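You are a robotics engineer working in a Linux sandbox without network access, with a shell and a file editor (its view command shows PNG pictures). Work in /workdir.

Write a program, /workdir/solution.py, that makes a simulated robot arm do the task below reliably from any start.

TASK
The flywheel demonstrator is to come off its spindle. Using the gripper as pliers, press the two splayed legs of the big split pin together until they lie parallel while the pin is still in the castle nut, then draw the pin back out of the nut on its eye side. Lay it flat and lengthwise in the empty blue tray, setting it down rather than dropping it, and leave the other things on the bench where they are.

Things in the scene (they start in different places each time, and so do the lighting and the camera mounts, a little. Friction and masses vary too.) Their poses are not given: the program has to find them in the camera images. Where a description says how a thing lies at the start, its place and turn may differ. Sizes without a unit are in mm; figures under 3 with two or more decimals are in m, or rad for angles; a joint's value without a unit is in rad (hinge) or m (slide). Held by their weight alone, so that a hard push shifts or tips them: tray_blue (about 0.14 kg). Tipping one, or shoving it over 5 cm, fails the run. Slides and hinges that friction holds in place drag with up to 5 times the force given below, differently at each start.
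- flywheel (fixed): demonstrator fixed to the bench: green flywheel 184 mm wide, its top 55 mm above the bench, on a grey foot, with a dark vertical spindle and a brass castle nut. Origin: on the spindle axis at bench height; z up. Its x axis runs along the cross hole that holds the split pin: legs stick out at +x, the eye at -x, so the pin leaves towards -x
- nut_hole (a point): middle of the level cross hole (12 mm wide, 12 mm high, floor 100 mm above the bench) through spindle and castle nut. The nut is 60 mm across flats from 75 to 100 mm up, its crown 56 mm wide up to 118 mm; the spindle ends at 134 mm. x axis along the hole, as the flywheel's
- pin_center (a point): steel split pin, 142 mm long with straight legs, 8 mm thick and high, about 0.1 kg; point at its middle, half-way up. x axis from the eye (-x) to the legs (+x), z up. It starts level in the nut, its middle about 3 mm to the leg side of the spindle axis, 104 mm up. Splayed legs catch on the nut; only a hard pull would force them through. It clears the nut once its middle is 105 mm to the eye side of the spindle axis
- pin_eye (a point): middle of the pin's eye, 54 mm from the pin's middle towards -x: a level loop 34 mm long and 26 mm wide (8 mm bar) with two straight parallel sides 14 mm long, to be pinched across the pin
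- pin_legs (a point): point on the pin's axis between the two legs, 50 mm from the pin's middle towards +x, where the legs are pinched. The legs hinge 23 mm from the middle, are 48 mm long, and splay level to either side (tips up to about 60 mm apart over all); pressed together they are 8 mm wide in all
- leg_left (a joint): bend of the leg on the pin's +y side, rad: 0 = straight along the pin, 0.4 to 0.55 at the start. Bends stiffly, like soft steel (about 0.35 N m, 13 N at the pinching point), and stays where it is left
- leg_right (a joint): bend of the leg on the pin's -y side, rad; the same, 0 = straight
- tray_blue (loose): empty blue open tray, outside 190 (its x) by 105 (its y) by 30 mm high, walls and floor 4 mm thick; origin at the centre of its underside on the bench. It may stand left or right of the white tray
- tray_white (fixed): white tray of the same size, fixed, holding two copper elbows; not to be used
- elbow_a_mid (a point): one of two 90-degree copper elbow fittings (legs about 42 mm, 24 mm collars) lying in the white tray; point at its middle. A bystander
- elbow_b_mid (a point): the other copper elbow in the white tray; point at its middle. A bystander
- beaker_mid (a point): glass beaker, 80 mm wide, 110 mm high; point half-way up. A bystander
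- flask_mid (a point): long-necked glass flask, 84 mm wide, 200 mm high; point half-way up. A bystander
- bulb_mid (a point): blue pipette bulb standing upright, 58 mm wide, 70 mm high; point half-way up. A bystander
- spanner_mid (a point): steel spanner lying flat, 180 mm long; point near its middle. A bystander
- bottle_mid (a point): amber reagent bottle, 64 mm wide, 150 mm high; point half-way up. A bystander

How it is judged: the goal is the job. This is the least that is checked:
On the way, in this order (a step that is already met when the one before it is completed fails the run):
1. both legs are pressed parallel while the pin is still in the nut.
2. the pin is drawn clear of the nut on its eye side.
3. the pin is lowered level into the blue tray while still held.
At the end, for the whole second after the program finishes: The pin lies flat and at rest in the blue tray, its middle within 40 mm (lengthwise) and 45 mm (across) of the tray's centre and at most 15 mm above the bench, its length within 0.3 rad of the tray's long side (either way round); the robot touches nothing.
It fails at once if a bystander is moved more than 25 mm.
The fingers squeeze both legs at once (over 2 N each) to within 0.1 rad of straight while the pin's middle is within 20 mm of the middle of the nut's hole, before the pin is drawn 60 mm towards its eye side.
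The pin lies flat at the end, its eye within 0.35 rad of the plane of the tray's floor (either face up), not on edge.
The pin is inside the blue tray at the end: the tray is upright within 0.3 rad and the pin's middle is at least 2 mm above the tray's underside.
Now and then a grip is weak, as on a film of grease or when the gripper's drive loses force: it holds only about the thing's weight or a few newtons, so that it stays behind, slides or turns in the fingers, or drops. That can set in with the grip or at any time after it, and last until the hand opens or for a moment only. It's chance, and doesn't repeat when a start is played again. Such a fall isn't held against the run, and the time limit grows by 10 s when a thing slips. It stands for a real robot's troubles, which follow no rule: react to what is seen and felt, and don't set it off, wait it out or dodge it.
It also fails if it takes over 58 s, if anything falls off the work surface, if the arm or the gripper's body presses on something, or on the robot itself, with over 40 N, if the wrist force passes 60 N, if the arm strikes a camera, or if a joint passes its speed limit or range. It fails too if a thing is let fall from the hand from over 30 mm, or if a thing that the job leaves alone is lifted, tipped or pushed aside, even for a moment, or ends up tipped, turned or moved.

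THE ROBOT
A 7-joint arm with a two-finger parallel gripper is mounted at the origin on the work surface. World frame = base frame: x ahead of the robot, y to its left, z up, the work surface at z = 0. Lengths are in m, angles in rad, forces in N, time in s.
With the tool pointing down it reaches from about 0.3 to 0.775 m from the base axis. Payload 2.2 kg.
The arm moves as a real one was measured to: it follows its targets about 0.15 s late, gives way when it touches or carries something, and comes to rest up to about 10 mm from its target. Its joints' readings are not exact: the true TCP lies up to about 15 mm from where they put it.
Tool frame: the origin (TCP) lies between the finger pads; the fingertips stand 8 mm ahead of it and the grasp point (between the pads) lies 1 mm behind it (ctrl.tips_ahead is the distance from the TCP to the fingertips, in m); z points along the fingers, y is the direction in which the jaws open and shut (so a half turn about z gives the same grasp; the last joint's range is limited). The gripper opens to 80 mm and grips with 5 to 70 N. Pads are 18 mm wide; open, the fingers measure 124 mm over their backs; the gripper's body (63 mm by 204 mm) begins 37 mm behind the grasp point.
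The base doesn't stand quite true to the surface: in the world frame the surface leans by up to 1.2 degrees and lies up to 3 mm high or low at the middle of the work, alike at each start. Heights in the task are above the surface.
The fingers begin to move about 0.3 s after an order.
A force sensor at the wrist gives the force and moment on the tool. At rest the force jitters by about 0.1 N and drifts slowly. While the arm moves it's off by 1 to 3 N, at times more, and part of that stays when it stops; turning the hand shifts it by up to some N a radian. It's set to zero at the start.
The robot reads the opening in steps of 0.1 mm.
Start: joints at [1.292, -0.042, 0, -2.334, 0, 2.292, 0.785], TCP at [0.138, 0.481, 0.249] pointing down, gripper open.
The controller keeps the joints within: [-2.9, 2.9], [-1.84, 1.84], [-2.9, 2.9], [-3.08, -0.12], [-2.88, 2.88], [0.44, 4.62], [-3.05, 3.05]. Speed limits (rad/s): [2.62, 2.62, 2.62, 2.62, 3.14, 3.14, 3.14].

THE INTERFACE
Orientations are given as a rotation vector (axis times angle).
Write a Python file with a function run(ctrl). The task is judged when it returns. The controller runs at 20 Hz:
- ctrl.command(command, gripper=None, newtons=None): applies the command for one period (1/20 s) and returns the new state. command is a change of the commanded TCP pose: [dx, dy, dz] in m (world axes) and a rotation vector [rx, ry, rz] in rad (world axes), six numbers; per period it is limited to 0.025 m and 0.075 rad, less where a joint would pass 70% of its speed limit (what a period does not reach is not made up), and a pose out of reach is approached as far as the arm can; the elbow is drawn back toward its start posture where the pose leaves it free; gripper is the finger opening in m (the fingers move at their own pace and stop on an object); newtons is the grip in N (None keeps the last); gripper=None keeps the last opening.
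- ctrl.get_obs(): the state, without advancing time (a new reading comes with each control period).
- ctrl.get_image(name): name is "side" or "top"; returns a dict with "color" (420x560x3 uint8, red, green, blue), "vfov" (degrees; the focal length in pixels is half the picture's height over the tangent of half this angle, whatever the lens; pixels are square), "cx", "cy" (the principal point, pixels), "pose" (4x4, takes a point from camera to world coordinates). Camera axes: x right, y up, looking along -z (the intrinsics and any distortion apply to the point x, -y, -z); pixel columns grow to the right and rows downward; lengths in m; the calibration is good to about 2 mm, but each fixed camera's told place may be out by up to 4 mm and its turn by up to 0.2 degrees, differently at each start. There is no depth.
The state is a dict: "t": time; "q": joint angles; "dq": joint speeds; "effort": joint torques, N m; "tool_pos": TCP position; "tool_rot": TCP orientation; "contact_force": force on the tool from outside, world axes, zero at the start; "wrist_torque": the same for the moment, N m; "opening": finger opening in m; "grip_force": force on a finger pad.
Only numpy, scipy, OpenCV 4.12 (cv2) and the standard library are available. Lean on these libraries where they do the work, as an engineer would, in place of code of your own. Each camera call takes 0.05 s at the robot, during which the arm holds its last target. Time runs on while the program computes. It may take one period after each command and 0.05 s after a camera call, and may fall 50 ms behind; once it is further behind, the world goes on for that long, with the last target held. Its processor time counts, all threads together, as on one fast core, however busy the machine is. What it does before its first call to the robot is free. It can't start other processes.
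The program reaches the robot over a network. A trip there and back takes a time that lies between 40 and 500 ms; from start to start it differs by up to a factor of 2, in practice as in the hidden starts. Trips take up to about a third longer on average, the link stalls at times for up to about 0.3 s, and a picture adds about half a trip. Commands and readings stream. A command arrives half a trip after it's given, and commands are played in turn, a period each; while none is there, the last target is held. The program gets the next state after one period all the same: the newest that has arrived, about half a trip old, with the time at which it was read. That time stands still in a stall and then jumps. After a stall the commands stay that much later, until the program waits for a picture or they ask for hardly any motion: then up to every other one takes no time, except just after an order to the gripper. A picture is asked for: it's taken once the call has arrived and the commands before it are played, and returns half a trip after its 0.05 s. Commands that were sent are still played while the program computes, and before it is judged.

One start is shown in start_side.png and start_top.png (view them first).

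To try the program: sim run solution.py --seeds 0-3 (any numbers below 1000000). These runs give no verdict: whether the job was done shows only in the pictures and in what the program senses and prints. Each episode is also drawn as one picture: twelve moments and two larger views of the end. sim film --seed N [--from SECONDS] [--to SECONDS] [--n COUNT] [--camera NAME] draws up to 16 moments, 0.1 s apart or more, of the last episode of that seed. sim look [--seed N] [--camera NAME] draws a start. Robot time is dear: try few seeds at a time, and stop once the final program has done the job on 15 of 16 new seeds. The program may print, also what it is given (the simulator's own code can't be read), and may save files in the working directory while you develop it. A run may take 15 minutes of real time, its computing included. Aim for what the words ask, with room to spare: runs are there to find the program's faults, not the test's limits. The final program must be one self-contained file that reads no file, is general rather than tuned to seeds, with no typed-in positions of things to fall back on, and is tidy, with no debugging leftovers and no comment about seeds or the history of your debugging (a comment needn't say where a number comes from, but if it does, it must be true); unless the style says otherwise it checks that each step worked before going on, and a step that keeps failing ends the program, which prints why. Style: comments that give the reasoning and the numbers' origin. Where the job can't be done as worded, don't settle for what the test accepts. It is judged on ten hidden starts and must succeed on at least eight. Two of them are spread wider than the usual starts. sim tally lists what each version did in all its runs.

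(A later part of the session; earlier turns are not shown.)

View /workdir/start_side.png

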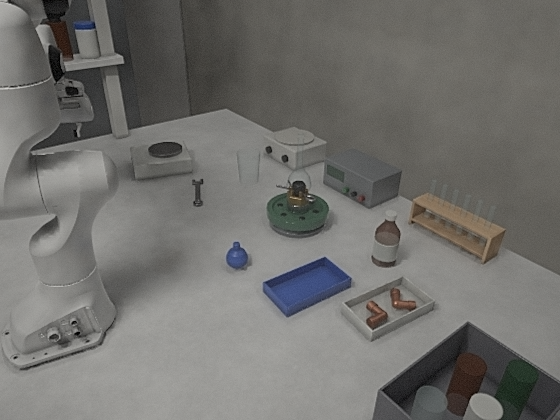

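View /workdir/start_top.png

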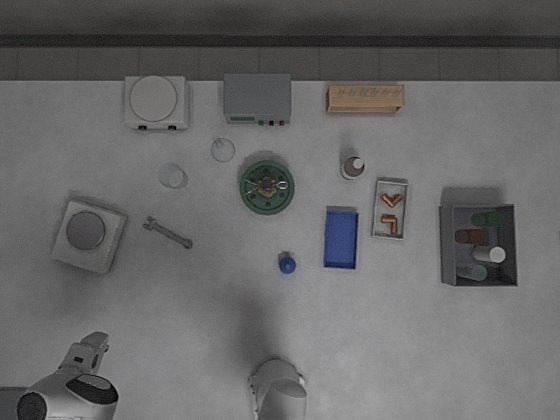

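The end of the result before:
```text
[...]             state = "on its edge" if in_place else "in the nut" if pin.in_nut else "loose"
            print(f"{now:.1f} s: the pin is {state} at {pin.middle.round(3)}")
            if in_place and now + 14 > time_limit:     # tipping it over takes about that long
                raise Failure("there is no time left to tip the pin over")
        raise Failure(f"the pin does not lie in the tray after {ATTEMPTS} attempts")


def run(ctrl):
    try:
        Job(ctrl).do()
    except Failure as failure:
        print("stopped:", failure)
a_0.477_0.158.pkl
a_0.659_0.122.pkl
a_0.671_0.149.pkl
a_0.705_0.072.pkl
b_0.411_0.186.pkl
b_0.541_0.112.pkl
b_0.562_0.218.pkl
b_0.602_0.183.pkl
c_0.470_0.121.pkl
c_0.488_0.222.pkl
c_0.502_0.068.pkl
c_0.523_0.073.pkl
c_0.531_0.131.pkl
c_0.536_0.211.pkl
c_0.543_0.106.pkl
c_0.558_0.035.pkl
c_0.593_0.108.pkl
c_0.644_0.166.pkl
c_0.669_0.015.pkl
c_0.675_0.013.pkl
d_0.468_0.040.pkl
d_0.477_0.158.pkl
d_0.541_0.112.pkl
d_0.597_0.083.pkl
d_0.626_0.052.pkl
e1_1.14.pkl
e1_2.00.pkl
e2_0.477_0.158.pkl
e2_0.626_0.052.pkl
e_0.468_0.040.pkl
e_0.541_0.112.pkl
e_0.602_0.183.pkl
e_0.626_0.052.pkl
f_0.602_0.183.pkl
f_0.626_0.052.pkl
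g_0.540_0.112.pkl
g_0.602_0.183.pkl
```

```bash
cd /workdir; cat p2.py harness.py; python3 - <<'E'
import pickle
for f in ['log/f_0.602_0.183.pkl','log/f_0.626_0.052.pkl','log/e_0.602_0.183.pkl']:
    d=pickle.load(open(f,'rb'));print(type(d), d.keys() if isinstance(d,dict) else len(d))
E
cat show.py
```

```text


# ------------------------------------------------------------------------------------ motion

class Arm:
    """Moves, touches and grips, all in the frame of the arm's own readings."""

    def __init__(self, ctrl):
        self.ctrl = ctrl
        self.state = ctrl.get_obs()
        self.forces = [self.state["contact_force"]]
        self.fresh = True
        self.target, self.turn = self.position, self.rotation
        self.trim = np.zeros(3)     # added to the target to make up for joint friction
        self.sent = self.target

    @property
    def position(self):
        return np.array(self.state["tool_pos"])

    @property
    def rotation(self):
        return Rotation.from_rotvec(self.state["tool_rot"])

    @property
    def opening(self):
        return self.state["opening"]

    @property
    def force(self):
        return np.mean(self.forces[-2:], axis=0)

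    def step(self, target=None, turn=None, opening=None, newtons=None):
        """One control period."""
        target = self.target if target is None else target
        turn = self.turn if turn is None else turn
        sent, before = target + self.trim, self.state["t"]
        change = np.r_[sent - self.sent, (turn * self.turn.inv()).as_rotvec()]
        self.state = self.ctrl.command(change, gripper=opening, newtons=newtons)
        self.target, self.turn, self.sent = target, turn, sent
        self.fresh = self.state["t"] > before   # false while the link stalls
        self.forces = self.forces[-3:] + [self.state["contact_force"]]

    def wait(self, seconds):
        end = self.state["t"] + seconds
        while self.state["t"] < end:
            self.step()

    def correct(self, ignore=None):
        """Integrate the position error, except along `ignore`, where the arm is meant to lag.

        The gain, 2.4 / s, is about the most that the 0.3 s of measured lag allows.
        """
        error = self.target - self.position
        if ignore is not None:
            error -= ignore * (error @ ignore)
        if self.fresh:
            self.trim = np.clip(self.trim + 0.12 * error, -0.012, 0.012)

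    def move(self, goal, turn=None, speed=0.28, each=None):
        """Straight move with a smooth start and stop; stops early once `each()` is true."""
        start, start_turn = self.target, self.turn
        swing = np.zeros(3) if turn is None else (turn * start_turn.inv()).as_rotvec()
        distance = np.linalg.norm(goal - start)
        # The peak is pi / 2 times the mean rate, and stays under the limits of one period.
        # Short moves are held to 1 m/s2.
        seconds = max(distance / speed, np.linalg.norm(swing) / 0.85, 2.2 * np.sqrt(distance), 0.2)
        count = int(np.ceil(seconds / PERIOD))
        for share in (1 - np.cos(np.pi * np.arange(1, count + 1) / count)) / 2:
            self.step(start + share * (goal - start), Rotation.from_rotvec(share * swing) * start_turn)
            if each is not None and each():
                return False
        return True

    def travel(self, goal, turn, each=None):
        """A long move. What a joint's speed limit cuts from it is lost, so it is checked and redone."""
        for _ in range(ATTEMPTS):
            self.trim = np.zeros(3)
            self.move(goal, turn, each=each)
            end = self.state["t"] + 0.8
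            while self.state["t"] < end:
                self.step()
                # Friction alone was seen to leave less than this.
                if (np.linalg.norm(goal - self.position) < 0.010
                        and (turn * self.rotation.inv()).magnitude() < 0.045):
                    return
            self.target = self.sent = self.position
            self.turn = self.rotation
        raise Failure(f"the arm does not reach {goal.round(3)}")

    def hoist(self, z, gap, each=None):
        """Straight up or down, past things that are `gap` away.

        At full speed the joints' unequal lag was seen to swing the hand 20 mm aside, so in a
        narrow place it goes slowly and steers.
        """
        def steer():
            self.correct(ignore=UP)
            return each is not None and each()

        if gap > 0.040:
            self.move(at_height(self.target, z), each=each)
        else:
            self.move(at_height(self.target, z), speed=0.08, each=steer)

    def settle(self, tolerance=0.0015):
        """Let the arm catch up, then work off the few mm that friction leaves."""
        self.wait(0.3)
        for _ in range(24):
            if np.linalg.norm(self.target - self.position) < tolerance:
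                return
            self.correct()
            self.step()

    def touch(self, direction, reach, speed=0.03, newtons=4.0, rest=None, each=None):
        """Creep along `direction` until something resists; False if nothing does within `reach`."""
        rest = self.force if rest is None else rest
        start = self.position
        # The target runs up to about 10 mm ahead of the hand, and further once it presses.
        while (self.position - start) @ direction < reach and (self.target - start) @ direction < reach + 0.03:
            if (rest - self.force) @ direction > newtons:
                self.wait(0.1)
                return True
            self.correct(ignore=direction)
            # No new reading means no news of contact, so the target waits for one.
            self.step(self.target + direction * speed * PERIOD * self.fresh)
            if each is not None:
                each()
        return False

    def fingers(self, opening, newtons=None):
        """Order an opening and go on at once."""
        self.step(opening=opening, newtons=newtons)

    def open(self, opening):
        self.fingers(opening)
        self.await_opening(opening)

    def await_opening(self, opening):
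        end = self.state["t"] + 2.0
        while abs(self.opening - opening) > 0.004 and self.state["t"] < end:
            self.step()

    def grip(self, newtons, opening=0.0):
        """Close the fingers, wait until they stand still and return the opening."""
        start, first = self.state["t"], self.opening
        self.fingers(opening, newtons)
        last, since = first, start
        while self.state["t"] < start + 3.0:
            self.step()
            now = self.state["t"]
            if abs(self.opening - last) > 0.00025:
                last, since = self.opening, now
            if now - since > (0.19 if last < first - 0.002 else 1.0):
                break
        return self.opening

    def view(self, camera, count=1):
        view = View([self.ctrl.get_image(camera) for _ in range(count)])
        self.step()
        return view

import pickle as _pk, sys as _sys
_run=run
class _Spy:
    def __init__(s,c):s.c=c;s.log=[];s.ims=[];s.t='';s.S=np.zeros(3);s.y=0;s.o=c.get_obs();s.p=s.o['tool_pos'].copy();s.R=Rotation.from_rotvec(s.o['tool_rot']);s.tips_ahead=c.tips_ahead;s.n={};s.g=0;s.N=20
    def where(s):
        f=_sys._getframe(2);names=[]
        while f:
            j=f.f_locals.get('self')
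            if isinstance(j,Job):
                names.append(f.f_code.co_name)
                if hasattr(j,'layout'):s.S=at_height(j.layout.spindle,0);s.y=j.layout.yaw
            f=f.f_back
        s.t='.'.join(n[:5] for n in names[::-1] if n!='do');s.n[s.t]=s.n.get(s.t,0)+1
    def get_obs(s):return s.c.get_obs()
    def get_image(s,n):
        s.where();i=s.c.get_image(n);s.ims.append((s.t,n,i,s.o));return i
    def command(s,d,gripper=None,newtons=None):
        s.where();gripper,newtons=FAULT(s,gripper,newtons)
        s.o=s.c.command(d,gripper=gripper,newtons=newtons);s.p=s.p+d[:3];s.R=Rotation.from_rotvec(d[3:])*s.R;s.log.append((s.t,s.p,s.R.as_rotvec(),s.o));return s.o
def FAULT(s,g,n):return g,n
def run(ctrl):
    s=_Spy(ctrl)
    try:_run(s)
    finally:
        n='/workdir/log/%s_%.3f_%.3f.pkl'%(NAME,s.S[0],s.S[1]);print(n);_pk.dump((s.log,s.S,s.y,s.ims),open(n,'wb'))
<class 'tuple'> 4
<class 'tuple'> 4
<class 'tuple'> 4
import pickle,sys,numpy as np
from scipy.spatial.transform import Rotation as Rot
np.set_printoptions(precision=1,suppress=True,linewidth=200,formatter={'float':'{:6.1f}'.format})
log,S,y,_=pickle.load(open(sys.argv[1],'rb'));M=Rot.from_euler('z',-y).as_matrix();st=int(sys.argv[2])
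for i,(t,p,R,o) in enumerate(log):
  if i%st==0 and (len(sys.argv)<4 or t in sys.argv[3:]):print('%-6s %5.2f'%(t,o['t']),M@(p-S)*1e3,M@(o['tool_pos']-S)*1e3,'F',M@o['contact_force'],'M',M@o['wrist_torque']*100,'r',M@(Rot.from_rotvec(o['tool_rot'])*Rot.from_rotvec(R).inv()).as_rotvec()*1e3,'%.1f %.1f'%(o['opening']*1e3,o['grip_force']))
```

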